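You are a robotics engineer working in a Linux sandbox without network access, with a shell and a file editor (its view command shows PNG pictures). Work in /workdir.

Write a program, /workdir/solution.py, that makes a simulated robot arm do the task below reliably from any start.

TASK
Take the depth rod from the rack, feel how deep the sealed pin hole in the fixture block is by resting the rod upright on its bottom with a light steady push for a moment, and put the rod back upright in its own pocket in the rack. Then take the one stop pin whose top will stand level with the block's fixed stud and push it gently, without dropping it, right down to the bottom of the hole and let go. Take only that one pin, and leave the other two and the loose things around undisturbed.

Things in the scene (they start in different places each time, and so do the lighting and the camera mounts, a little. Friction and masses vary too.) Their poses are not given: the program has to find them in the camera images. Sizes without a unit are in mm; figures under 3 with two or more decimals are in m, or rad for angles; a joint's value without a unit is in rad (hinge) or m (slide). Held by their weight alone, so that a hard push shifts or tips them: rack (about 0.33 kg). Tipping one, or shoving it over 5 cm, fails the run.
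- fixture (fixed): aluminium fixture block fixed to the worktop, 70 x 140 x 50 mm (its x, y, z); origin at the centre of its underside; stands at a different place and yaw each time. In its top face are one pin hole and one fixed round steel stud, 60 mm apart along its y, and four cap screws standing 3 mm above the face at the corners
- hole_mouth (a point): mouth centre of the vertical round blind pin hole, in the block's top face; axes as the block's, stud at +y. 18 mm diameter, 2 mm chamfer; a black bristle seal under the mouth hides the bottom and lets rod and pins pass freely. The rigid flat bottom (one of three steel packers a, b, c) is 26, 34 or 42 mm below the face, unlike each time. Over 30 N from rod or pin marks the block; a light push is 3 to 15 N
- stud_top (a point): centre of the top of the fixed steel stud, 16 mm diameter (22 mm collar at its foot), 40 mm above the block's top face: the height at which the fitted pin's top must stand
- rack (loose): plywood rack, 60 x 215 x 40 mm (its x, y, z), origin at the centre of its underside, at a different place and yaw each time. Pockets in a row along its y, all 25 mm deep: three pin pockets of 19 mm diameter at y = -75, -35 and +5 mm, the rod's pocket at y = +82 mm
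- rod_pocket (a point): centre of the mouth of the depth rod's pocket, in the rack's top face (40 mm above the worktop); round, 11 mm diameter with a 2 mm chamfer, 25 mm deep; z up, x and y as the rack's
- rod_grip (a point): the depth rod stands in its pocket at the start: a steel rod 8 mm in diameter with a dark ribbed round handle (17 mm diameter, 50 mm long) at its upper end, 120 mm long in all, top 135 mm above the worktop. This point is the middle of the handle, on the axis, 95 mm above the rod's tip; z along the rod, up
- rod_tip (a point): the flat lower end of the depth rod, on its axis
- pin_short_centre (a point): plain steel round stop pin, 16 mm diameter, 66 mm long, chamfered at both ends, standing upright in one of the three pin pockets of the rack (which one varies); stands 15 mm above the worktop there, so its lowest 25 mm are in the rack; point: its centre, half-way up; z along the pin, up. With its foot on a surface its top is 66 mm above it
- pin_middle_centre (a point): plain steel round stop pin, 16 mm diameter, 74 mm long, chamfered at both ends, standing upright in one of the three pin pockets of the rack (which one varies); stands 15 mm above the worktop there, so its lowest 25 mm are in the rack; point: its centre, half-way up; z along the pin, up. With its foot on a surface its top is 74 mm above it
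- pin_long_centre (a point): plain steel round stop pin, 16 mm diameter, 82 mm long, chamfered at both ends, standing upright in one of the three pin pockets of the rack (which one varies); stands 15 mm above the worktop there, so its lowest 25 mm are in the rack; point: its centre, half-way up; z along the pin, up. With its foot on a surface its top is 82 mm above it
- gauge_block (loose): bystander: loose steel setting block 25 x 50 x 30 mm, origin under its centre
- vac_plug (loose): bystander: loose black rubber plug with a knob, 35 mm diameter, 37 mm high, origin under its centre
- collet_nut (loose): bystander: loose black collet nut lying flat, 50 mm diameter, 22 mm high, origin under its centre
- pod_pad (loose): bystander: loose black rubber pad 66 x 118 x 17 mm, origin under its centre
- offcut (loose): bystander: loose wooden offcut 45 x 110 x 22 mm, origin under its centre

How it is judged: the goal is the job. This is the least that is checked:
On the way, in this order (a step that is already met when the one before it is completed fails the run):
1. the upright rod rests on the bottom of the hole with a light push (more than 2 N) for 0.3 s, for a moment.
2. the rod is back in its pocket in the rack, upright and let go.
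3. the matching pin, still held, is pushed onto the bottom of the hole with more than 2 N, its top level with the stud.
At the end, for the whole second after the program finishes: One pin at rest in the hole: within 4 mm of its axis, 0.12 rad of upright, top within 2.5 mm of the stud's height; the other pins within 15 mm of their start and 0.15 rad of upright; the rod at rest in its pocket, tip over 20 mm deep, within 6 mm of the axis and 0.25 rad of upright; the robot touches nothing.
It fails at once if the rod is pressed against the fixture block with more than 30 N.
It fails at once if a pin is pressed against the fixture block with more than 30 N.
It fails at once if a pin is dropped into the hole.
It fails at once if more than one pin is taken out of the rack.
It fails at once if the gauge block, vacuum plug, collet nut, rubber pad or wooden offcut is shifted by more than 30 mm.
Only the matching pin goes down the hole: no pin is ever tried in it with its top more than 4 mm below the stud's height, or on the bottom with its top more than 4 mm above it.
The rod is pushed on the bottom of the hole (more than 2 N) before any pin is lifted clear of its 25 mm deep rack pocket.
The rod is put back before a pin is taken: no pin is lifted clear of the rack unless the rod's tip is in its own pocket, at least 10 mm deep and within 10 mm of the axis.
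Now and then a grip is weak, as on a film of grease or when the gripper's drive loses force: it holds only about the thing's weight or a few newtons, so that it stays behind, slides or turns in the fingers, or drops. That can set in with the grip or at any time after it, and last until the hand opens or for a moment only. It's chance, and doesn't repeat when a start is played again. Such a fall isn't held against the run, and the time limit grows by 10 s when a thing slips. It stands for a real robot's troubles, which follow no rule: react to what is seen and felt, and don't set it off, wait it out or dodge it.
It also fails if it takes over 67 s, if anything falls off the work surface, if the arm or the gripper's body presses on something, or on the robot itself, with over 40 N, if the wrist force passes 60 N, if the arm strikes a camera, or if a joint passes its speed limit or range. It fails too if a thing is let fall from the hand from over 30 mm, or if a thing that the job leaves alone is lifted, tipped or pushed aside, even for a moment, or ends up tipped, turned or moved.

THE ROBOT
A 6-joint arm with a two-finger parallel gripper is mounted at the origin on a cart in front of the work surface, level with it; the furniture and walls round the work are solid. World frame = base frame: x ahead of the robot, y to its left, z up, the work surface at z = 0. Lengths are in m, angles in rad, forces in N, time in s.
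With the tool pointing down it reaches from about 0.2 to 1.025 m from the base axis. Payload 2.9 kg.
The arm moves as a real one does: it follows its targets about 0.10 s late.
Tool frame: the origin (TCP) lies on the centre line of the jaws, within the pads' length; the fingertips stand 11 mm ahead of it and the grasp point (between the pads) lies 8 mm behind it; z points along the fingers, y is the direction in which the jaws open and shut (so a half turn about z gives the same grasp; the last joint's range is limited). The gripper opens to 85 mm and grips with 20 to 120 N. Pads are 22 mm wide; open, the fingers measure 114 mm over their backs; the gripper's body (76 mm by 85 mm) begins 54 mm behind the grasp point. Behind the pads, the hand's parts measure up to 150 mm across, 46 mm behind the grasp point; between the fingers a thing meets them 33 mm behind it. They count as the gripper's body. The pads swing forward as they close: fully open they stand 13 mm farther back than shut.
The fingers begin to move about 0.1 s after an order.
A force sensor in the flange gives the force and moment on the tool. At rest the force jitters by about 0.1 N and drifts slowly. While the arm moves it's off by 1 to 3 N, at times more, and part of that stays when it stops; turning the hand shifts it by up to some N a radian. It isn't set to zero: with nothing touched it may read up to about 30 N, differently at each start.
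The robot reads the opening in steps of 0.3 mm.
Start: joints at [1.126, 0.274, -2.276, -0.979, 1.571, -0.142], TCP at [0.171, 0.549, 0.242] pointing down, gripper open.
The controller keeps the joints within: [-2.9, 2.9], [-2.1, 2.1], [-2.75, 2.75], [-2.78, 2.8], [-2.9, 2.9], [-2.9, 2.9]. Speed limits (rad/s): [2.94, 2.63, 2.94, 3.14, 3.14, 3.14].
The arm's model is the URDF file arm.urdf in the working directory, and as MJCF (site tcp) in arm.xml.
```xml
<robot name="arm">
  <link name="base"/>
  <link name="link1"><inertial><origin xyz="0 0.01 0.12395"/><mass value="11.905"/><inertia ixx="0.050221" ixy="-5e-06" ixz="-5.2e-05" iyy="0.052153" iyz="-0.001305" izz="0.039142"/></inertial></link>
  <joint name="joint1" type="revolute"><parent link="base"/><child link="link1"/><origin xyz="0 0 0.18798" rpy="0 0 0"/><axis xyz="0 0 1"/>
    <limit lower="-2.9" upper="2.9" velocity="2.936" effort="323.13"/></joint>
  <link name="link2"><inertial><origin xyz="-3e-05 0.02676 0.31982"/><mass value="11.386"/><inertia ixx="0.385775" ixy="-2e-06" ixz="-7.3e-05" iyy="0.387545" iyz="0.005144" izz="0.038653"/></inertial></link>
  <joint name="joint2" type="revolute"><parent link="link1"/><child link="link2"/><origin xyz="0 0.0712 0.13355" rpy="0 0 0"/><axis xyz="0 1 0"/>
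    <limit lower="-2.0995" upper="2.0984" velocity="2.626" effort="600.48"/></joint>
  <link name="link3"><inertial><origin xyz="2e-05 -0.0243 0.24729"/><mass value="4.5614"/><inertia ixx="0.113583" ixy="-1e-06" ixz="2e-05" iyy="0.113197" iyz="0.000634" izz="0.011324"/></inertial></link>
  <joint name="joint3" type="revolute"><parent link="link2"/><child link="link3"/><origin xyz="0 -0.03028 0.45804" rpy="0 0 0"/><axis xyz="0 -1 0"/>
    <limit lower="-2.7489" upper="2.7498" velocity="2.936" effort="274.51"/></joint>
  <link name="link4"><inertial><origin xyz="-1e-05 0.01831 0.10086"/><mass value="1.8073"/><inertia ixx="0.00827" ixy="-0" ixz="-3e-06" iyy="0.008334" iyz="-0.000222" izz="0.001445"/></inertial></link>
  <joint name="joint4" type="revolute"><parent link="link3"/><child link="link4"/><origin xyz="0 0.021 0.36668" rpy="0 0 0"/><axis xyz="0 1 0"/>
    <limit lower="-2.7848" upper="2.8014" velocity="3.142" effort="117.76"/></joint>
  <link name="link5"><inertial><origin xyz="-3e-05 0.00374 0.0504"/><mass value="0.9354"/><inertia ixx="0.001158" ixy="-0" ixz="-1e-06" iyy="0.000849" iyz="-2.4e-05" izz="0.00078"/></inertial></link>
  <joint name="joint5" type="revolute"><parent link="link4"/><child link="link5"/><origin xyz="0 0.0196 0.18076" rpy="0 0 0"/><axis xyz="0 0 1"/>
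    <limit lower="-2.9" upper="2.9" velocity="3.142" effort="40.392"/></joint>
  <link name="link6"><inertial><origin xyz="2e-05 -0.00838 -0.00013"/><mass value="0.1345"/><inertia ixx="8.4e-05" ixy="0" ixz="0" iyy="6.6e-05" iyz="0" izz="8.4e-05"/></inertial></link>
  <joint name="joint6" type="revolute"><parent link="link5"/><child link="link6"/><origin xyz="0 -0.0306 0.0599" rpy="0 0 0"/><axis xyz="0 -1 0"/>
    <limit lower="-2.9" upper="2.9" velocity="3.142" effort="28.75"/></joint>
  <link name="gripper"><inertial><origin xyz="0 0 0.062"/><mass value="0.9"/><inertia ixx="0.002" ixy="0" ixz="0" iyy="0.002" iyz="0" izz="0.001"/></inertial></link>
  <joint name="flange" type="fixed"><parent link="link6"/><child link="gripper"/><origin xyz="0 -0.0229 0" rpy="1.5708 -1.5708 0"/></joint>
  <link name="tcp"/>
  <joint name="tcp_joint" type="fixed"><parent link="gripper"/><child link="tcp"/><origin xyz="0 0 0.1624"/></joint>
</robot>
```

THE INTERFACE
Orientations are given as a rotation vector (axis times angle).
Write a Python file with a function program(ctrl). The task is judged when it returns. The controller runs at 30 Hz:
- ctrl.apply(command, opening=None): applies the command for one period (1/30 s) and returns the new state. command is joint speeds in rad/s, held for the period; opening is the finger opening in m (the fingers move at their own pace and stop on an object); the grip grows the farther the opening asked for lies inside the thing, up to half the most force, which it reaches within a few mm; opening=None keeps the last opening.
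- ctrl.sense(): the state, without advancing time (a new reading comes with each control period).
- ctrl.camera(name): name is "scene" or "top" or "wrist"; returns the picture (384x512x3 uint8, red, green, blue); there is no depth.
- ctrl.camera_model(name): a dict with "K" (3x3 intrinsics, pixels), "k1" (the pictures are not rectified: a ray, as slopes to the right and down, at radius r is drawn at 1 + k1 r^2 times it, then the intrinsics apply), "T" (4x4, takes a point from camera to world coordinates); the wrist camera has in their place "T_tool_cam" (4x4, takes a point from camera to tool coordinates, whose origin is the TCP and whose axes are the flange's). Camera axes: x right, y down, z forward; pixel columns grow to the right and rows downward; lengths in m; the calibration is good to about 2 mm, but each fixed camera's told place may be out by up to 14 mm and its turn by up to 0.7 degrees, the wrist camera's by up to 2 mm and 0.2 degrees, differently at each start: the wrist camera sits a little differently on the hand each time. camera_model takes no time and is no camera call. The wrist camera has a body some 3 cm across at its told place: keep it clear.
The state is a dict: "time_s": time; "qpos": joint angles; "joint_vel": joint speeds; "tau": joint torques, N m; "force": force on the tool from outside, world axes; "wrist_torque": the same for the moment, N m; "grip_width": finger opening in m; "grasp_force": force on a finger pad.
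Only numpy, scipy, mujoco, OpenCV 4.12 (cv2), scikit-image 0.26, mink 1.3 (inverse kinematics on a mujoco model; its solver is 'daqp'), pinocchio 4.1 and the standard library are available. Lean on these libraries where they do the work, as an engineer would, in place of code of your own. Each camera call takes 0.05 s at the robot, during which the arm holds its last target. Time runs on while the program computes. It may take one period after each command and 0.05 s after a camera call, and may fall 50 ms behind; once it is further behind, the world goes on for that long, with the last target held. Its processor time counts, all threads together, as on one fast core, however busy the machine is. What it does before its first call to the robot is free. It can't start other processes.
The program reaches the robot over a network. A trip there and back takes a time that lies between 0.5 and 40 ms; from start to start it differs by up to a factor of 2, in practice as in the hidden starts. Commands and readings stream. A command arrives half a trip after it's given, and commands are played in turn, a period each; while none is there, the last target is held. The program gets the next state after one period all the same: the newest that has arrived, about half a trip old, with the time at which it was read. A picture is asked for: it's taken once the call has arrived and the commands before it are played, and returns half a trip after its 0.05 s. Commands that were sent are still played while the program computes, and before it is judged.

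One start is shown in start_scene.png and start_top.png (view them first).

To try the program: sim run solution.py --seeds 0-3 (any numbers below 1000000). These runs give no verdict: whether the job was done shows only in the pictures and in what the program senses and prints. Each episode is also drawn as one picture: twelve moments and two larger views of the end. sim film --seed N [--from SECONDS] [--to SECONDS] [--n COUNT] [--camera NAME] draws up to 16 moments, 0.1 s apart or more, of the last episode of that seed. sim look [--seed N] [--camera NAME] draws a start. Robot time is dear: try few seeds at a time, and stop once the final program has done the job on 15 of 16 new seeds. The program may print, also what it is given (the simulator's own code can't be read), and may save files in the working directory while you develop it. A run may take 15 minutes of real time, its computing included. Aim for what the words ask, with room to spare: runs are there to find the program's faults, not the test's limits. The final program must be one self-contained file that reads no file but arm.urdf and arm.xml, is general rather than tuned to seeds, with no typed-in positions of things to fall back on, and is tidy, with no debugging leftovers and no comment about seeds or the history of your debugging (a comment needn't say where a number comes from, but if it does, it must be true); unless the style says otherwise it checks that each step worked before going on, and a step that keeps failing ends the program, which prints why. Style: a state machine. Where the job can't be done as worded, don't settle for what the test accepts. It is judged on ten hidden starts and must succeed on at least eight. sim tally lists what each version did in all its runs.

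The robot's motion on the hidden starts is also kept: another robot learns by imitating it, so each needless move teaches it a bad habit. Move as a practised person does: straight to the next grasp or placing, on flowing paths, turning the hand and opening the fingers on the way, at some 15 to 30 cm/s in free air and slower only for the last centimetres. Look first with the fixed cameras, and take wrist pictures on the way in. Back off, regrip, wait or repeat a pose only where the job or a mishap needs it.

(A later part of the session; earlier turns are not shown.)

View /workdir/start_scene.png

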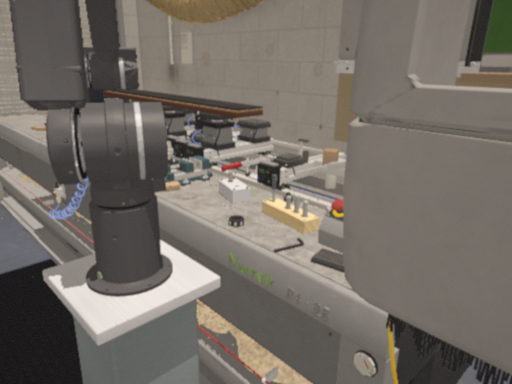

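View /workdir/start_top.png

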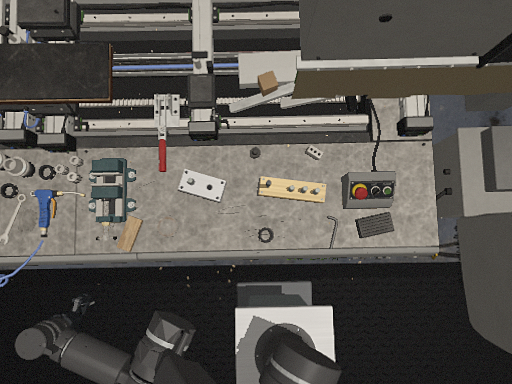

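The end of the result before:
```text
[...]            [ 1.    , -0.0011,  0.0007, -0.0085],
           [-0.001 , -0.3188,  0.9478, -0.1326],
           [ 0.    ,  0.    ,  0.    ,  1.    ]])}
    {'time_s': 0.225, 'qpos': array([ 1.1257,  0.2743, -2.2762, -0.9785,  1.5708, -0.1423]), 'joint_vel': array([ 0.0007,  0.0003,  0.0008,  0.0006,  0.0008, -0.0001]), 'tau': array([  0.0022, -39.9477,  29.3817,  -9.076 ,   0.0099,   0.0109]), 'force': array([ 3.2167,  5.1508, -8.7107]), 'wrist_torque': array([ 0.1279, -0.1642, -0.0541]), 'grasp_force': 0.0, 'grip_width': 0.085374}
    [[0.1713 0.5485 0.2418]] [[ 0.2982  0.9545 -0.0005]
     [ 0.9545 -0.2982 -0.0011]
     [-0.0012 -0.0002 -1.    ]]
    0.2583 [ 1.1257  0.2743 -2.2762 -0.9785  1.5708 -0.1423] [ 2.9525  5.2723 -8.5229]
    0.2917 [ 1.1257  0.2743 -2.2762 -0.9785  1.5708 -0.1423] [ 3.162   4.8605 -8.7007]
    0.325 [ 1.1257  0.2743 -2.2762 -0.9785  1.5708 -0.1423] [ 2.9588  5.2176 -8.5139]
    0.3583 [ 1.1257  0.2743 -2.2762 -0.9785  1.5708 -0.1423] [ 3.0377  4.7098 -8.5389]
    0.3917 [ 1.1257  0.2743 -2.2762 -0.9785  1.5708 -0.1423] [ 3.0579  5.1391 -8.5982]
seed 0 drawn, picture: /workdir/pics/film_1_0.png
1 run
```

```bash
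cd /workdir; cat > dev/top.py <<'E'
import numpy as np, cv2
cv2.setNumThreads(1)
def rot2(a): return np.array([[np.cos(a),-np.sin(a)],[np.sin(a),np.cos(a)]])
class View:
    def __init__(s,img,model,T):
        s.rgb=img; s.K=np.asarray(model['K']); s.k1=model['k1']; s.T=T
    def project(s,P):
        c=(P-s.T[:3,3])@s.T[:3,:3]; r=c[...,:2]/c[...,2:]
        r=r*(1+s.k1*(r*r).sum(-1,keepdims=True))
        return r*[s.K[0,0],s.K[1,1]]+s.K[:2,2]
    def plan(s,xs,ys,z):
        X,Y=np.meshgrid(xs,ys,indexing='ij')
        uv=s.project(np.dstack([X,Y,np.full_like(X,z)])).astype(np.float32)
        return cv2.remap(s.rgb,uv,None,cv2.INTER_LINEAR,borderMode=cv2.BORDER_REPLICATE).astype(np.float32)
CELL=.003
def soft(d): return np.clip(.5-d/CELL,0,1)
def fixture_pattern(x,y):
    d=np.maximum(abs(x)-.035,abs(y)-.07)
    dark=soft(np.hypot(x,y+.03)-.009)+soft(np.hypot(abs(x)-.026,abs(y)-.06)-.005)
    face=soft(d); rim=soft(d-.009)-face
    return 2*face/face.sum()-rim/rim.sum()-dark/dark.sum()
def rack_pattern(x,y):
    d=np.maximum(abs(x)-.03,abs(y)-.1075)
    face=soft(d); rim=soft(d-.012)-face
    dark=sum(soft(np.hypot(x,y-p)-.009) for p in(-.075,-.035,.005,.082))
    return 1.3*face/face.sum()-rim/rim.sum()-.3*dark/dark.sum()
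def templates(pat,half):
    g=np.arange(-half,half+1)*CELL; X,Y=np.meshgrid(g,g,indexing='ij')
    return [(a,pat(X*np.cos(a)+Y*np.sin(a),Y*np.cos(a)-X*np.sin(a)).astype(np.float32)) for a in np.radians(np.arange(-60,61,4))]
TF=templates(fixture_pattern,30); TR=templates(rack_pattern,42)
xs=np.arange(.3,.75,CELL); ys=np.arange(-.35,.55,CELL)
def search(im,T):
    out=[]
    for a,t in T:
        _,v,_,(j,i)=cv2.minMaxLoc(cv2.filter2D(im,-1,t)); out.append((v,xs[i],ys[j],a))
    b=max(out); return np.array(b[1:]),b[0]
def survey(v):
    p=v.plan(xs,ys,.05); f=search(p.min(2)/np.median(p),TF)
    p=v.plan(xs,ys,.04); r=search((np.minimum(p[...,0],p[...,1])-p[...,2])/np.median(p),TR)
    return f,r
if __name__=="__main__":
    import pickle,time
    m=pickle.load(open('dev/probe.pkl','rb'))['top'][0]
    for i in range(1,13):
        t=time.time(); print(i,survey(View(cv2.imread(f'pics/look_{i}.png')[...,::-1].copy(),m,m['T'])),time.time()-t)
E
python dev/top.py
```

```text
1 ((array([ 0.54      ,  0.244     , -0.41887902]), 0.9947887659072876), (array([ 0.552     , -0.005     ,  0.06981317]), 0.2249622792005539)) 0.13747930526733398
2 ((array([0.552     , 0.325     , 0.34906585]), 0.8186953067779541), (array([ 0.546, -0.011,  0.   ]), 0.26041993498802185)) 0.12238335609436035
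3 ((array([ 0.522     ,  0.256     , -0.27925268]), 0.754542887210846), (array([ 0.558     , -0.002     , -0.13962634]), 0.22625096142292023)) 0.12128973007202148
4 ((array([0.51      , 0.247     , 0.06981317]), 0.9418233036994934), (array([ 0.522     , -0.026     , -0.13962634]), 0.25255298614501953)) 0.11891770362854004
5 ((array([ 0.546     ,  0.286     , -0.27925268]), 0.7625946998596191), (array([ 0.528     , -0.014     , -0.13962634]), 0.21311363577842712)) 0.12013649940490723
6 ((array([ 0.555     ,  0.298     , -0.13962634]), 0.8023384809494019), (array([ 0.51      , -0.02      , -0.13962634]), 0.2310248464345932)) 0.12031316757202148
7 ((array([ 0.552     ,  0.268     , -0.13962634]), 0.7364000082015991), (array([ 0.582     , -0.002     , -0.06981317]), 0.20610292255878448)) 0.12021613121032715
8 ((array([ 0.558     ,  0.334     , -0.20943951]), 0.9036020040512085), (array([0.543     , 0.028     , 0.13962634]), 0.2408251017332077)) 0.11921310424804688
9 ((array([0.513     , 0.319     , 0.27925268]), 0.7686681747436523), (array([ 0.564, -0.014,  0.   ]), 0.21023164689540863)) 0.12008404731750488
10 ((array([0.57      , 0.241     , 0.20943951]), 0.9412916898727417), (array([ 0.558     , -0.005     ,  0.13962634]), 0.2459368109703064)) 0.11827230453491211
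11 ((array([ 0.573     ,  0.271     , -0.27925268]), 0.8669215440750122), (array([ 0.549     , -0.014     ,  0.13962634]), 0.20859670639038086)) 0.1183323860168457
12 ((array([ 0.486     ,  0.271     , -0.41887902]), 0.8926757574081421), (array([ 0.492     ,  0.004     , -0.13962634]), 0.2449968457221985)) 0.11915707588195801
```

```bash
cd /workdir; cat > dev/base.py <<'E'
import mujoco, pickle, time, os
from scipy.spatial.transform import Rotation as Rot
M=mujoco.MjModel.from_xml_path("arm.xml"); D=mujoco.MjData(M)
def fk(q):
    D.qpos[:]=q; mujoco.mj_kinematics(M,D); T=np.eye(4); T[:3,:3]=D.site_xmat[0].reshape(3,3); T[:3,3]=D.site_xpos[0]; return T
def down(a): return np.array([[np.cos(a),np.sin(a),0],[np.sin(a),-np.cos(a),0],[0,0,-1]])
def ik(q,p):
    q=q.copy(); J=np.zeros((6,6))
    for _ in range(3):
        T=fk(q); mujoco.mj_comPos(M,D); mujoco.mj_jacSite(M,D,J[:3],J[3:],0)
        q+=np.linalg.solve(J,np.r_[p[:3]-T[:3,3],Rot.from_matrix(down(p[3])@T[:3,:3].T).as_rotvec()])
    return q
class A:
    def __init__(s,c):
        s.c=c; s.s=c.sense(); s.q=s.s['qpos'].copy(); T=fk(s.q); s.p=np.r_[T[:3,3],np.arctan2(T[1,0],T[0,0])]; s.log=[]; s.pics=[]; s.o=None
    def step(s,p):
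        q=ik(s.q,p); s.s=s.c.apply((q-s.q)*30,s.o); s.q=q; s.p=np.array(p); s.log.append((s.p.copy(),q,s.s))
    def move(s,g,T,shots=()):
        a=s.p.copy(); n=int(T*30)
        for i in range(1,n+1):
            u=i/n; s.step(a+(np.array(g)-a)*u**3*(10-15*u+6*u*u))
            if i in shots: s.pic('mv')
    def wait(s,T): s.move(s.p,T)
    def pic(s,tag):
        b=s.s; im=s.c.camera('wrist'); s.pics.append((tag,im,b,s.c.sense(),len(s.log)))
    def save(s,name,**k):
        pickle.dump(dict(log=s.log,pics=s.pics,model=s.c.camera_model('wrist'),**k),open(f"dev/{name}_{int(s.c.camera_model('wrist')['K'][0,0]*1000)}.pkl",'wb'))
E
cat > dev/e1_.py <<'E'
def program(c):
    m=c.camera_model('top'); (f,_),(r,_)=survey(View(c.camera('top'),m,m['T'])); print(f,r)
    a=A(c); rod=r[:2]+rot2(r[2])@[0,.082]; h=f[:2]+rot2(f[2])@[0,-.03]
    a.move([*rod,.21,r[2]],3,shots=(45,55,65,75)); a.wait(.5); a.pic('rod21')
    a.o=.04; a.move([*rod,.17,r[2]],.7); a.wait(.4); a.pic('rod17')
    a.o=.016; a.move([*h,.17,r[2]],1.3); a.wait(.4); a.pic('hole17')
    a.o=0.0; a.move([*h,.14,r[2]+1.57],1.4); a.wait(.4); a.pic('hole14')
    a.o=.034; a.move([*h,.18,r[2]+1.57],.6); a.move([*(r[:2]+rot2(r[2])@[0,-.035]),.17,r[2]+1.57],1.6); a.wait(.4); a.pic('pins')
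    a.save('e1',f=f,r=r)
E
mk(){ (sed '/^if __name__/,$d' dev/top.py; cat dev/base.py dev/$1_.py) > dev/$1.py; }; mk e1; sim run dev/e1.py --seeds 1-2
python -c "
import pickle,glob,cv2,numpy as np
for k,f in enumerate(sorted(glob.glob('dev/e1_*.pkl'))):
    d=pickle.load(open(f,'rb')); ims=[p[1][...,::-1] for p in d['pics']]; print(f,d['model'])
    for p in d['pics']: print(p[0],p[2]['time_s'],p[3]['time_s'],[l[2]['time_s'] for l in d['log'][p[4]:p[4]+2]])
    cv2.imwrite(f'dev/m{k}.png',np.vstack([np.hstack(ims[i:i+3]) for i in (0,3,6)]))"
```

View /workdir/dev/m0.png

View /workdir/dev/m1.png

```text
seed 1: ran (12.9 s, 0.08 s of it while the program computed)
  peaks (forces smoothed over 0.04 s; joint_speed as a share of its limit): {'wrist_N': 2.79, 'joint_speed': 0.66}
  printed:
    [0.51       0.316      0.34906585] [ 0.501      -0.017      -0.06981317]
seed 2: ran (12.92 s, 0.08 s of it while the program computed)
  peaks (forces smoothed over 0.04 s; joint_speed as a share of its limit): {'wrist_N': 2.95, 'joint_speed': 0.66}
  printed:
    [ 0.513       0.25       -0.34906585] [ 0.543      -0.014      -0.20943951]
seed 1 drawn, picture: /workdir/pics/film_3_1.png
seed 2 drawn, picture: /workdir/pics/film_3_2.png
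2 run
dev/e1_323747.pkl {'K': array([[323.74709443,   0.        , 252.16432123],
       [  0.        , 323.74709443, 190.74336265],
       [  0.        ,   0.        ,   1.        ]]), 'k1': -0.0725128739478658, 'T_tool_cam': array([[-7.83848058e-04, -9.47835574e-01, -3.18758702e-01,
         8.13840862e-02],
       [ 9.99999152e-01, -1.07454028e-03,  7.36105751e-04,
        -8.46564405e-03],
       [-1.04022628e-03, -3.18757855e-01,  9.47835612e-01,
        -1.32567170e-01],
       [ 0.00000000e+00,  0.00000000e+00,  0.00000000e+00,
         1.00000000e+00]])}
mv 1.65 1.7333 [1.7667, 1.8]
mv 2.0667 2.15 [2.1833, 2.2167]
mv 2.4833 2.5667 [2.6, 2.6333]
mv 2.9 2.9833 [3.0167, 3.05]
rod21 3.9833 4.0667 [4.1, 4.1333]
rod17 5.1667 5.2583 [5.2917, 5.325]
hole17 6.9583 7.0417 [7.075, 7.1083]
hole14 8.8417 8.925 [8.9583, 8.9917]
pins 11.525 11.6083 []
```

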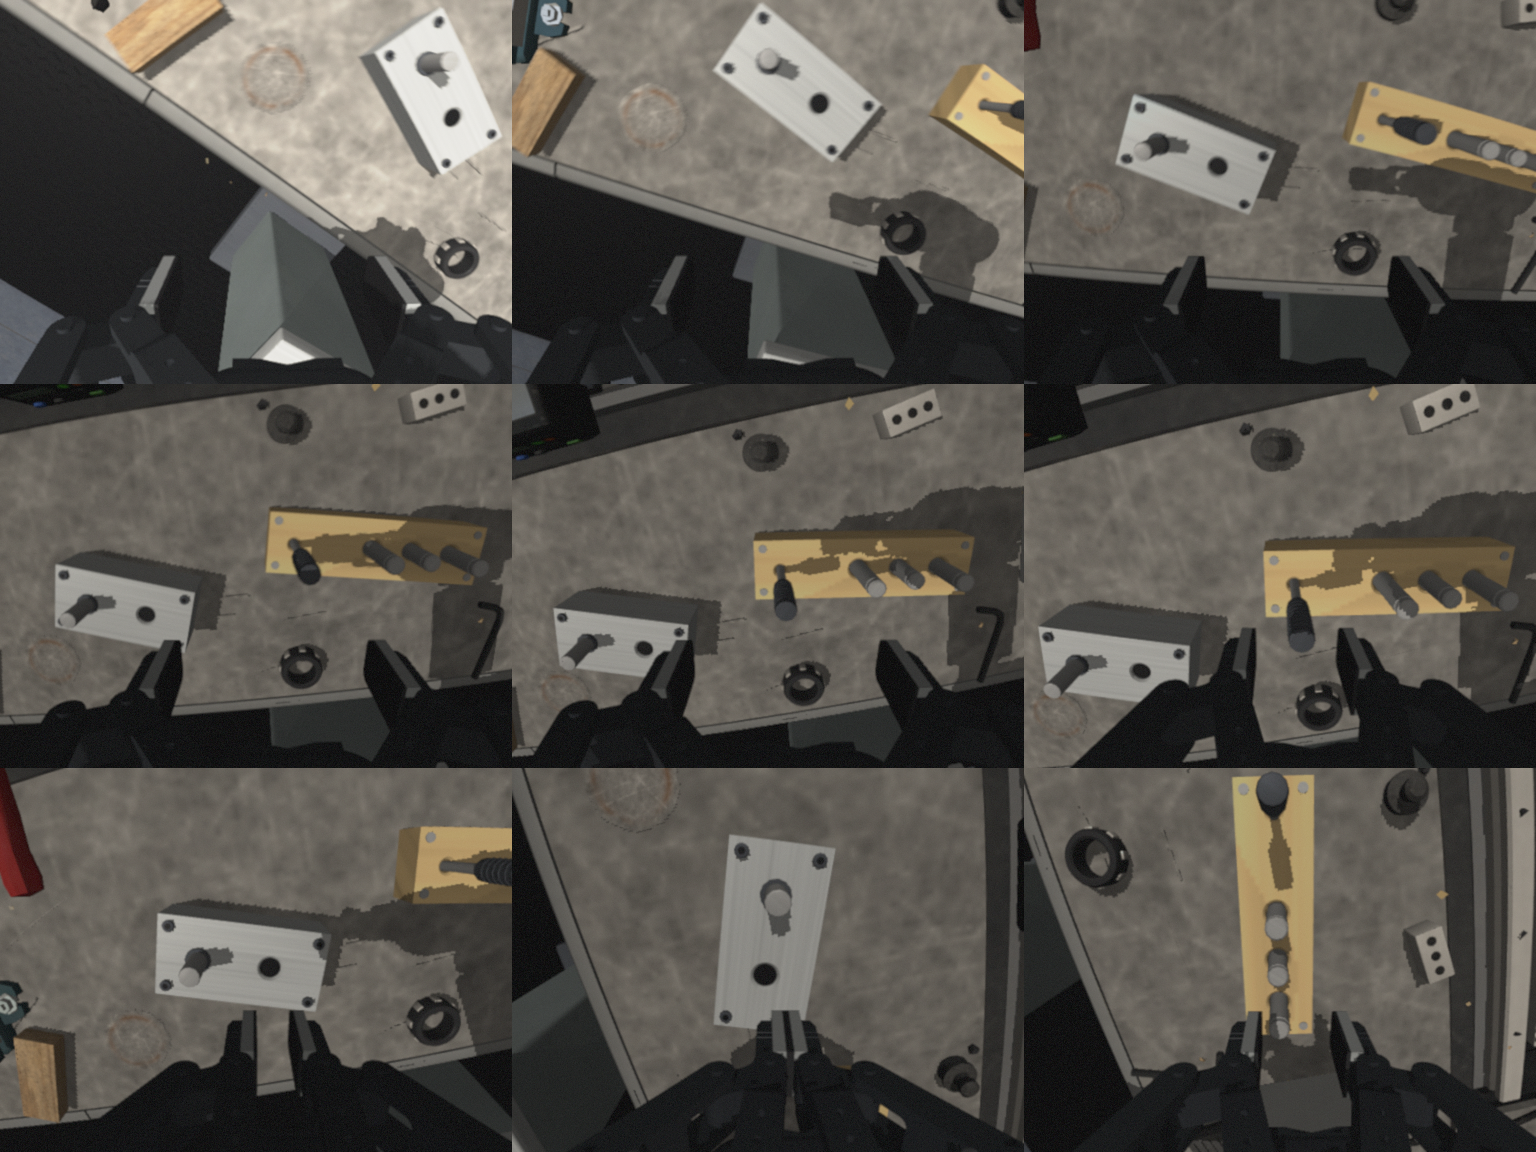

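```text
The path /workdir/dev/m1.png does not exist. Please provide a valid path.
```

```bash
cd /workdir; cat > dev/v1.py <<'E'
exec(open('dev/top.py').read().split('if __name__')[0]); exec(open('dev/base.py').read())
d=pickle.load(open('dev/e1_323747.pkl','rb')); m=d['model']
V=[View(p[1],m,fk(p[3]['qpos'])@m['T_tool_cam']) for p in d['pics']]
def loc(v,pose,z,hx,hy,c=.0004):
    X,Y=np.meshgrid(np.arange(-hx,hx,c),np.arange(-hy,hy,c),indexing='ij')
    P=np.dstack([np.dstack([X,Y])@rot2(pose[2]).T+pose[:2],np.full_like(X,z)])
    return cv2.remap(v.rgb,v.project(P).astype(np.float32),None,cv2.INTER_CUBIC)
if __name__=="__main__":
    a=[loc(v,d['f'],.05,.07,.11) for v in V]
    for i,im in enumerate(a):
        g=im.mean(2); n,l,st,c=cv2.connectedComponentsWithStats((g<.6*np.median(g[150:200,200:350])).astype(np.uint8))
        print(i,[(np.round(c[k][::-1]*.4-[70,110],1).tolist(),round(2*.4*(st[k,4]/np.pi)**.5,1)) for k in range(1,n) if 300<st[k,4]<2200 and max(st[k,2:4])<55])
    cv2.imwrite('dev/m.png',np.vstack([np.hstack(a[i:i+3]) for i in(0,3,6)])[...,::-1])
    z=lambda im:cv2.resize(im,None,fx=5,fy=5,interpolation=cv2.INTER_CUBIC)
    o=np.vstack([z(V[5].rgb[140:290,200:512]),z(np.hstack([V[7].rgb[190:330,190:346],V[8].rgb[150:290,190:346]]))])
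    cv2.imwrite('dev/m0.png',(255*(o[...,::-1]/255)**.7).astype(np.uint8))
E
python dev/v1.py
```

View /workdir/dev/m0.png

View /workdir/dev/m.png

```text
0 [([-19.7, -96.1], np.float64(8.7)), ([-15.6, 26.7], np.float64(8.3)), ([6.4, -58.5], np.float64(16.8)), ([32.9, -98.1], np.float64(8.6)), ([36.7, 25.1], np.float64(8.3))]
1 [([-63.2, -33.0], np.float64(13.5)), ([-62.2, 13.1], np.float64(10.0)), ([-47.6, 58.3], np.float64(12.6)), ([-19.5, -89.4], np.float64(8.6)), ([-15.3, 32.4], np.float64(8.5)), ([7.5, -52.6], np.float64(17.9)), ([32.7, -91.0], np.float64(8.6)), ([36.5, 31.0], np.float64(8.2))]
2 [([-55.9, 89.6], np.float64(11.6)), ([-20.5, -81.1], np.float64(9.2)), ([-17.5, 41.0], np.float64(9.3)), ([-2.0, 55.7], np.float64(9.9)), ([7.0, -44.5], np.float64(18.3)), ([31.7, -82.0], np.float64(9.0)), ([34.4, 40.1], np.float64(8.7)), ([63.8, -106.2], np.float64(9.8))]
3 [([1.5, -40.0], np.float64(17.4)), ([25.8, -76.4], np.float64(8.9)), ([26.6, 45.4], np.float64(8.9))]
4 [([-61.1, 33.5], np.float64(13.4)), ([-52.3, 4.2], np.float64(9.7)), ([-8.5, -36.8], np.float64(18.1)), ([14.9, 49.5], np.float64(10.1)), ([16.3, -72.6], np.float64(9.6))]
5 [([-56.4, 62.9], np.float64(8.6)), ([-8.3, -36.6], np.float64(18.1)), ([14.7, 49.9], np.float64(10.4)), ([16.1, -72.2], np.float64(10.1))]
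6 [([-63.1, 21.8], np.float64(10.8)), ([-52.3, 67.0], np.float64(14.1)), ([-37.7, 48.1], np.float64(10.3)), ([-36.4, -74.8], np.float64(9.9)), ([-9.7, -36.6], np.float64(18.2)), ([14.4, 49.1], np.float64(9.5)), ([62.7, 52.8], np.float64(10.1))]
7 [([-33.4, 47.7], np.float64(9.8)), ([-31.7, -75.1], np.float64(9.7)), ([-8.9, 26.8], np.float64(13.3)), ([-6.4, -36.1], np.float64(17.8)), ([-1.1, 2.8], np.float64(14.3)), ([3.8, 79.4], np.float64(9.3)), ([18.8, 48.8], np.float64(9.7))]
8 []
```

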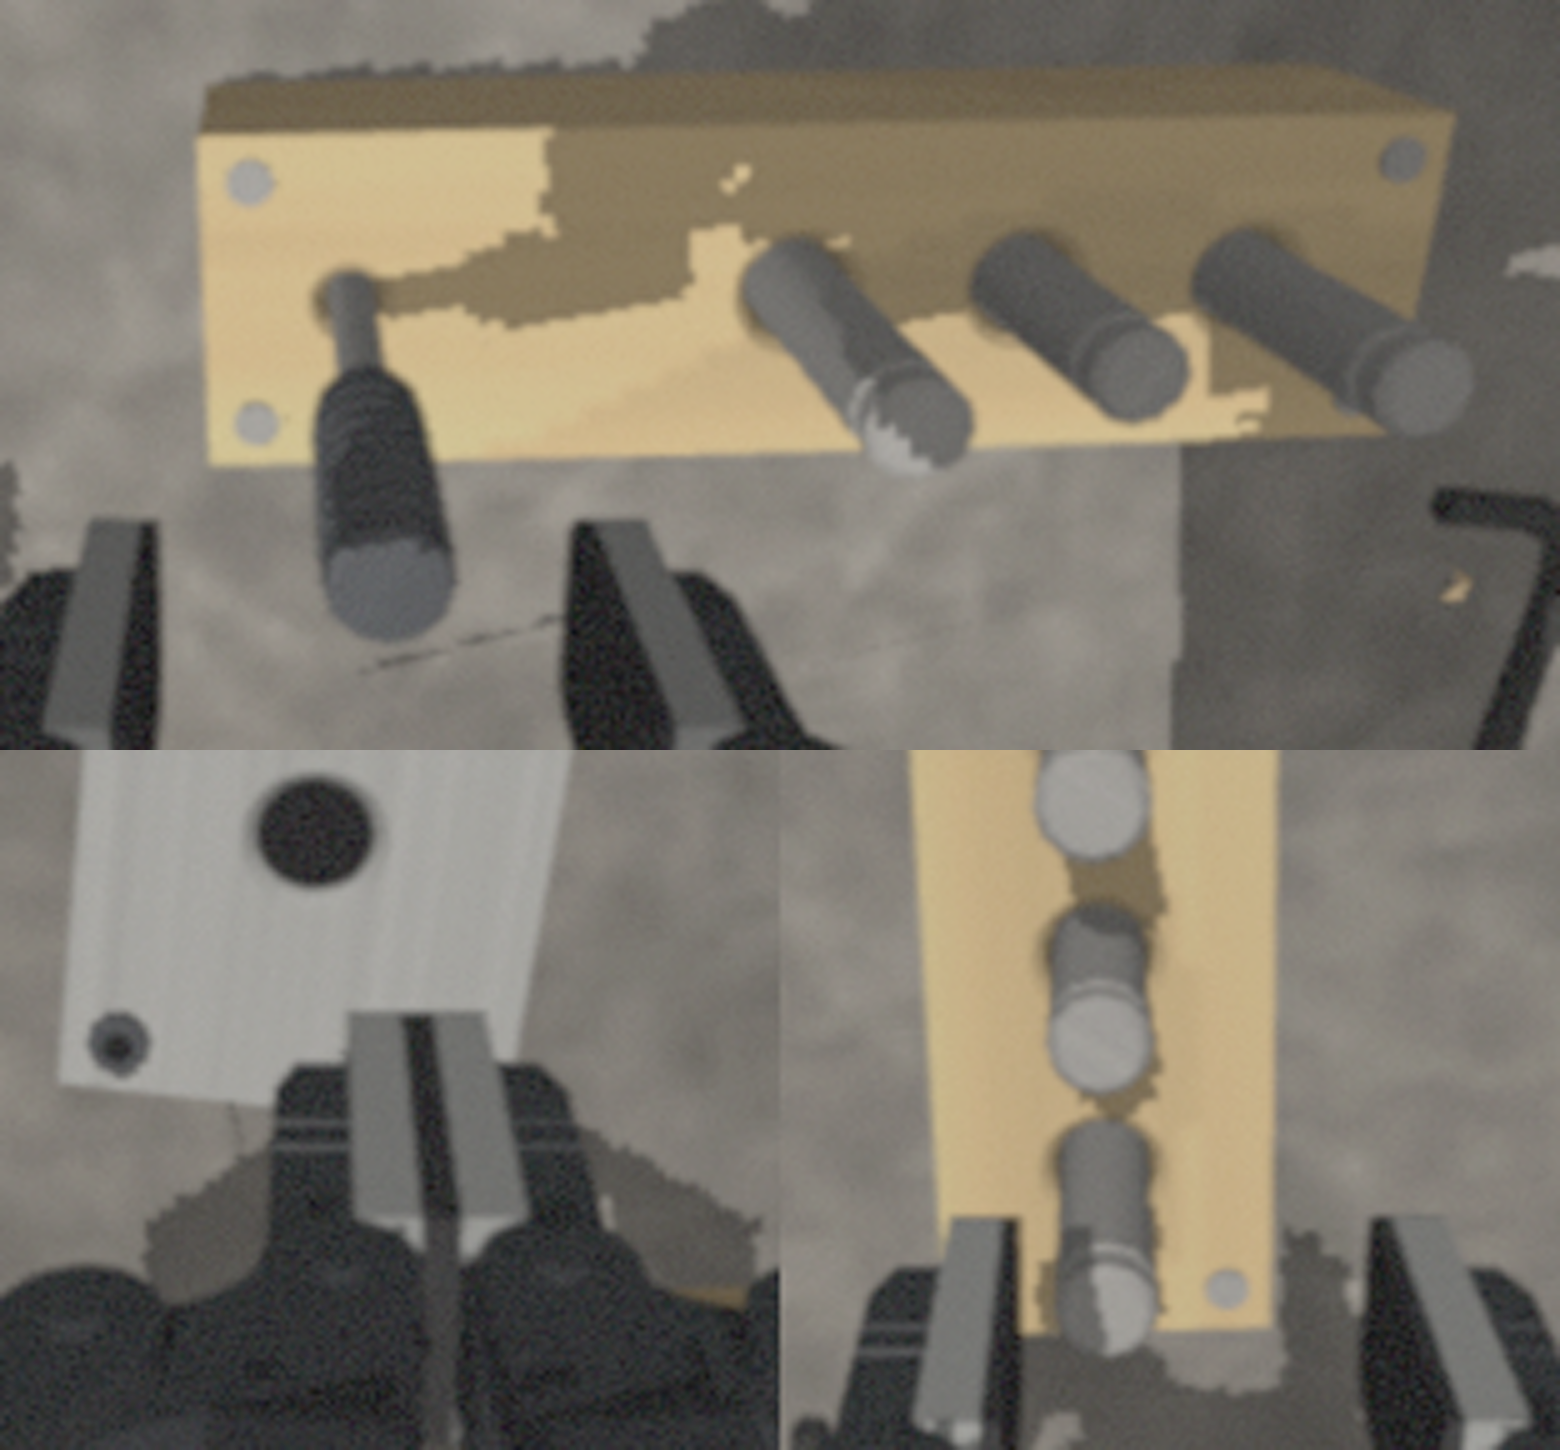

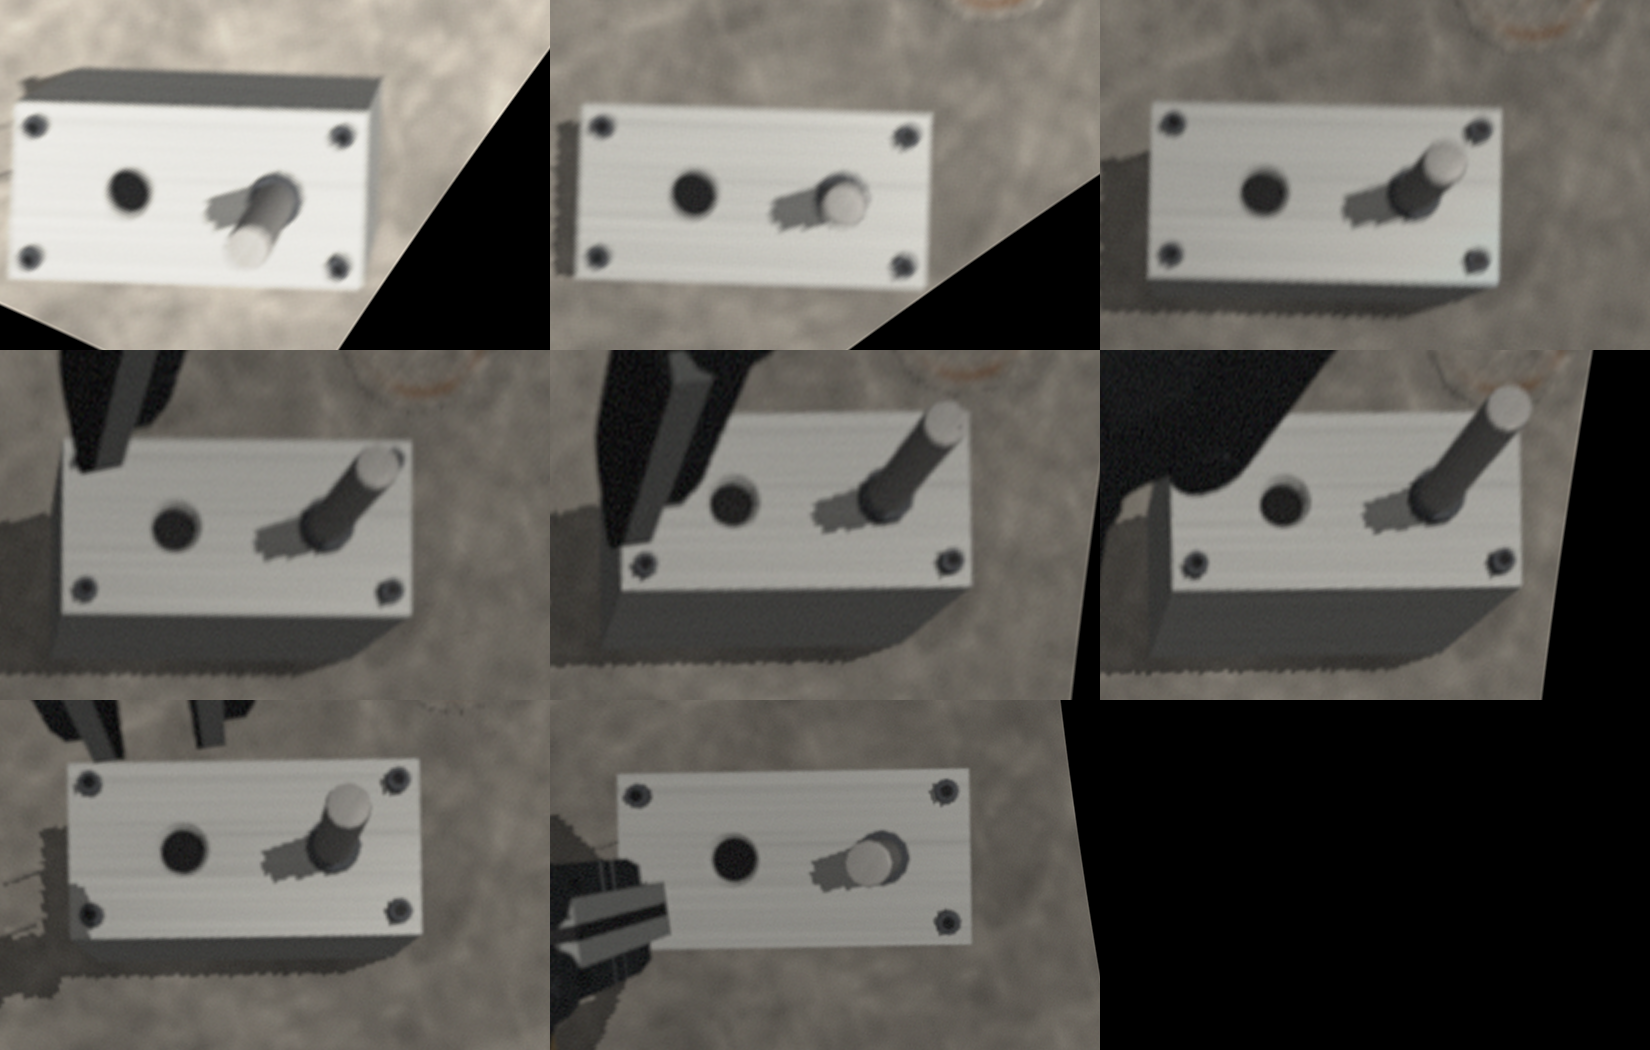

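```bash
cd /workdir; cat > dev/v2.py <<'E'
exec(open('dev/v1.py').read().split('\nif __name__')[0])
from scipy.interpolate import CubicHermiteSpline as H
np.set_printoptions(precision=2,suppress=True,linewidth=170)
for p in d['pics'][:8]:
    S=[l[2] for l in d['log'][p[4]-5:p[4]]]+[p[3]]
    h=H([s['time_s'] for s in S],[s['qpos'] for s in S],[s['joint_vel'] for s in S]); o=[]
    for dt in (.03,.05,.06,.07,.083,.1,.12):
        v=View(p[1],m,fk(h(p[3]['time_s']-dt))@m['T_tool_cam']); g=loc(v,d['f'],.048,.07,.11).mean(2)
        n,l,st,c=cv2.connectedComponentsWithStats((g<.6*np.median(g[150:200,200:350])).astype(np.uint8))
        c=c[:,::-1]*.4-[70,110]; k=np.argmin(np.linalg.norm(c-[-5,-40],axis=1)); o+=[*c[k]]
    print(np.array(o))
for i,(p,q,s) in enumerate(d['log'][:150]):
    if i%3==0 : print(s['time_s'],p[:3]*1e3,(fk(s['qpos'])[:3,3]-p[:3])*1e3,s['force'],s['wrist_torque'],round(s['grip_width'],4),s['grasp_force'])
print([(round(s['grip_width']*1e3,1),round(s['grasp_force'])) for p,q,s in d['log'][103:240:2]])
E
python dev/v2.py
```

```text
[ -0.42 -48.88  -5.72 -41.63  -8.34 -37.99 -11.   -34.35 -14.42 -29.6  -18.87 -23.5    6.88 -53.25]
[ -1.18 -45.32  -7.17 -39.79 -10.14 -36.92 -13.13 -34.03 -16.98 -30.25 -21.94 -25.22   2.03 -55.59]
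[ -1.93 -40.61  -8.15 -37.97 -11.33 -36.62 -14.54 -35.27 -18.78 -33.59 -24.38 -31.34   9.67 -35.05]
[ -4.96 -37.82  -8.96 -36.64 -11.02 -36.1  -13.14 -35.5  -15.94 -34.77 -19.71 -33.78 -24.28 -32.63]
[ -9.87 -36.04  -9.87 -36.04  -9.87 -36.04  -9.87 -36.04  -9.85 -36.03  -9.85 -36.03  -9.86 -36.03]
[ -9.83 -35.8   -9.77 -35.79  -9.75 -35.77  -9.74 -35.76  -9.71 -35.75  -9.68 -35.69  -9.64 -35.66]
[-10.45 -36.87 -10.52 -36.92 -10.57 -36.96 -10.65 -37.01 -10.72 -37.06 -10.84 -37.16 -11.01 -37.32]
[ -6.27 -36.85  -6.23 -36.84  -6.21 -36.85  -6.19 -36.85  -6.16 -36.84  -6.12 -36.83  -6.07 -36.83]
0.1833 [171.33 548.48 241.8 ] [-0.02  0.   -0.01] [-0.34 -1.85 -7.34] [ 0.06  0.1  -0.03] 0.0854 0.0
0.2833 [171.64 548.1  241.77] [-0.32  0.4   0.02] [-0.41 -1.67 -7.66] [ 0.06  0.11 -0.03] 0.0854 0.0
0.3833 [172.95 546.48 241.66] [-1.53  2.21  0.37] [-0.39 -1.76 -7.44] [ 0.04  0.1  -0.02] 0.0854 0.0
0.4833 [175.81 542.93 241.43] [-3.88  6.11  1.15] [-0.39 -1.41 -7.55] [ 0.06  0.13 -0.02] 0.0854 0.0
0.5833 [180.65 536.92 241.03] [-6.   10.31  1.05] [-0.13 -1.06 -7.13] [ 0.08  0.11 -0.02] 0.0854 0.0
0.6833 [187.76 528.11 240.45] [-8.84 12.61 -0.12] [-0.17 -0.9  -7.41] [ 0.08  0.12 -0.02] 0.0854 0.0
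0.7833 [197.3  516.27 239.67] [-11.85  15.21   0.13] [-1.35 -2.21 -7.35] [ 0.08  0.11 -0.04] 0.0854 0.0
0.8833 [209.32 501.35 238.69] [-14.68  18.78   1.22] [ 0.05 -1.75 -6.98] [ 0.08  0.11 -0.02] 0.0854 0.0
0.9833 [223.78 483.41 237.51] [-17.52  22.53   1.98] [-1.01 -1.43 -6.23] [ 0.09  0.11 -0.03] 0.0854 0.0
1.0833 [240.55 462.6  236.13] [-20.49  26.18   2.28] [-0.79 -2.75 -7.41] [ 0.1   0.1  -0.03] 0.0854 0.0
1.1833 [259.41 439.2  234.59] [-23.33  29.53   2.46] [-2.14 -2.67 -8.02] [ 0.1   0.1  -0.04] 0.0854 0.0
1.2833 [280.09 413.55 232.9 ] [-25.84  32.44   2.67] [-1.19 -3.52 -7.53] [ 0.11  0.08 -0.04] 0.0854 0.0
1.3833 [302.25 386.05 231.09] [-27.96  34.82   2.87] [-0.86 -2.23 -8.99] [ 0.1   0.1  -0.03] 0.0854 0.0
1.4833 [325.53 357.18 229.18] [-29.6   36.62   3.06] [-0.53 -2.72 -8.92] [ 0.12  0.08 -0.04] 0.0854 0.0
1.5833 [349.51 327.42 227.22] [-30.73  37.75   3.18] [-1.75 -1.62 -7.55] [ 0.12  0.06 -0.05] 0.0854 0.0
1.7667 [373.78 297.31 225.24] [-12.84  15.11   2.41] [ 0.98 -6.16 -8.68] [-0.06 -0.11 -0.05] 0.0854 0.0
1.8667 [397.91 267.37 223.26] [-26.52  32.65   4.77] [-2.99 -1.41 -7.99] [ 0.26  0.14 -0.04] 0.0854 0.0
1.9667 [421.47 238.14 221.34] [-30.91  39.04   7.76] [-1.93 -1.35 -6.42] [ 0.18  0.04 -0.03] 0.0854 0.0
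2.0667 [444.04 210.13 219.49] [-32.52  35.91   6.16] [-1.44 -3.71 -8.52] [ 0.13  0.03 -0.04] 0.0854 0.0
2.25 [465.26 183.82 217.75] [-22.68  22.31   3.56] [-4.   -2.31 -7.3 ] [ 0.16  0.   -0.06] 0.0854 0.0
2.35 [484.76 159.62 216.16] [-29.24  31.42   4.53] [-3.23 -1.44 -7.49] [ 0.21  0.06 -0.04] 0.0854 0.0
2.45 [502.25 137.92 214.73] [-26.33  29.32   5.44] [-3.03 -2.9  -7.91] [ 0.13 -0.02 -0.04] 0.0854 0.0
2.6333 [517.5  119.   213.48] [-10.85  12.44   4.99] [-0.96 -5.64 -7.32] [ 0.03 -0.12 -0.04] 0.0854 0.0
2.7333 [530.35 103.06 212.43] [-18.08  20.57   3.93] [-2.71 -1.35 -8.66] [ 0.2   0.04 -0.02] 0.0854 0.0
2.8333 [540.71  90.2  211.58] [-16.24  18.87   3.6 ] [-4.44 -2.25 -8.69] [ 0.14 -0.04 -0.05] 0.0854 0.0
3.0167 [548.62  80.39 210.93] [-3.09  4.76  1.91] [-2.34 -4.46 -7.4 ] [ 0.04 -0.11 -0.04] 0.0854 0.0
3.1167 [554.19  73.48 210.48] [-5.9   7.76  1.03] [-3.18 -2.43 -7.3 ] [ 0.16 -0.04 -0.04] 0.0854 0.0
3.2167 [557.67  69.16 210.19] [-6.14  6.84  0.6 ] [-3.57 -3.79 -7.68] [ 0.13 -0.04 -0.03] 0.0854 0.0
3.3167 [559.44  66.97 210.05] [-2.43  3.59  1.09] [-2.9  -3.61 -6.89] [ 0.11 -0.08 -0.03] 0.0854 0.0
3.4167 [560.01  66.26 210.  ] [-0.03  1.13  0.89] [-2.5  -3.08 -7.66] [ 0.12 -0.07 -0.02] 0.0854 0.0
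3.5167 [560.05  66.21 210.  ] [0.28 0.11 0.36] [-2.77 -3.16 -7.37] [ 0.12 -0.04 -0.04] 0.0854 0.0
3.6167 [560.05  66.21 210.  ] [0.26 0.05 0.31] [-3.09 -3.19 -7.  ] [ 0.12 -0.04 -0.03] 0.0854 0.0
3.7167 [560.05  66.21 210.  ] [0.24 0.04 0.29] [-3.2  -3.43 -7.11] [ 0.13 -0.06 -0.03] 0.0854 0.0
3.8167 [560.05  66.21 210.  ] [0.24 0.05 0.28] [-3.17 -3.36 -7.05] [ 0.13 -0.06 -0.03] 0.0854 0.0
3.9167 [560.05  66.21 210.  ] [0.24 0.05 0.28] [-3.29 -3.33 -7.17] [ 0.13 -0.05 -0.03] 0.0854 0.0
4.1 [560.05  66.21 209.96] [0.24 0.04 0.32] [-3.03 -3.46 -7.11] [ 0.13 -0.06 -0.03] 0.0854 0.0
4.2 [560.05  66.21 207.97] [0.23 0.05 2.31] [-3.14 -3.4  -7.03] [ 0.13 -0.05 -0.03] 0.0854 0.0
4.3 [560.05  66.21 201.6 ] [0.08 0.05 7.8 ] [-2.71 -3.43 -7.03] [ 0.13 -0.03 -0.03] 0.0731 0.0
4.4 [560.05  66.21 191.78] [ 2.79 -0.02 15.42] [-2.6  -2.83 -6.38] [ 0.11 -0.03 -0.01] 0.0591 0.0
4.5 [560.05  66.21 181.4 ] [ 4.8  -0.07 17.93] [-3.9  -1.71 -5.94] [ 0.12 -0.07 -0.04] 0.0441 0.0
4.6 [560.05  66.21 173.65] [ 3.57 -0.05 13.04] [-2.76 -3.35 -7.13] [ 0.13 -0.05 -0.02] 0.0399 0.0
4.7 [560.05  66.21 170.3 ] [ 2.4  -0.02  5.51] [-2.74 -3.94 -7.03] [ 0.13 -0.06 -0.03] 0.0399 0.0
4.8 [560.05  66.21 170.  ] [ 1.28  0.02 -0.3 ] [-2.47 -2.94 -8.05] [ 0.13 -0.05 -0.03] 0.0399 0.0
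4.9 [560.05  66.21 170.  ] [ 0.74  0.03 -1.11] [-2.83 -3.2  -7.4 ] [ 0.13 -0.05 -0.02] 0.0399 0.0
5.0 [560.05  66.21 170.  ] [ 0.64  0.04 -1.08] [-2.55 -2.93 -7.29] [ 0.13 -0.05 -0.03] 0.0399 0.0
5.1 [560.05  66.21 170.  ] [ 0.43  0.04 -1.19] [-2.32 -3.25 -7.37] [ 0.13 -0.05 -0.02] 0.0399 0.0
5.2917 [560.04  66.23 170.  ] [ 0.03  0.04 -1.42] [-2.7  -3.08 -6.99] [ 0.13 -0.05 -0.03] 0.0399 0.0
5.3917 [559.52  67.64 170.  ] [ 0.49 -1.37 -1.44] [-2.74 -3.27 -7.06] [ 0.12 -0.06 -0.02] 0.0399 0.0
5.4917 [557.56  72.96 170.  ] [ 2.34 -6.69 -1.14] [-2.83 -3.01 -7.11] [ 0.12 -0.06 -0.03] 0.0268 0.0
5.5917 [553.72  83.39 170.  ] [  5.32 -15.26  -0.23] [-3.28 -3.51 -7.48] [ 0.07 -0.07 -0.03] 0.0162 0.0
[(85.4, 0), (85.4, 0), (85.4, 0), (82.0, 0), (73.1, 0), (63.9, 0), (54.1, 0), (44.1, 0), (40.2, 0), (39.9, 0), (39.9, 0), (39.9, 0), (39.9, 0), (39.9, 0), (39.9, 0), (39.9, 0), (39.9, 0), (39.9, 0), (39.9, 0), (39.9, 0), (31.5, 0), (21.8, 0), (16.2, 0), (15.9, 0), (15.9, 0), (15.9, 0), (15.9, 0), (15.9, 0), (15.9, 0), (15.9, 0), (15.9, 0), (15.9, 0), (15.9, 0), (15.9, 0), (15.9, 0), (15.9, 0), (15.9, 0), (15.9, 0), (15.9, 0), (15.9, 0), (15.9, 0), (15.9, 0), (15.9, 0), (15.9, 0), (15.9, 0), (12.6, 0), (2.8, 0), (0.0, 0), (0.0, 0), (0.0, 0), (0.0, 0), (0.0, 0), (0.0, 0), (0.0, 0), (0.0, 0), (0.0, 0), (0.0, 0), (0.0, 0), (0.0, 0), (0.0, 0), (0.0, 0), (0.0, 0), (0.0, 0), (0.0, 0), (0.0, 0), (0.0, 0), (0.0, 0), (0.0, 0), (0.0, 0)]
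```

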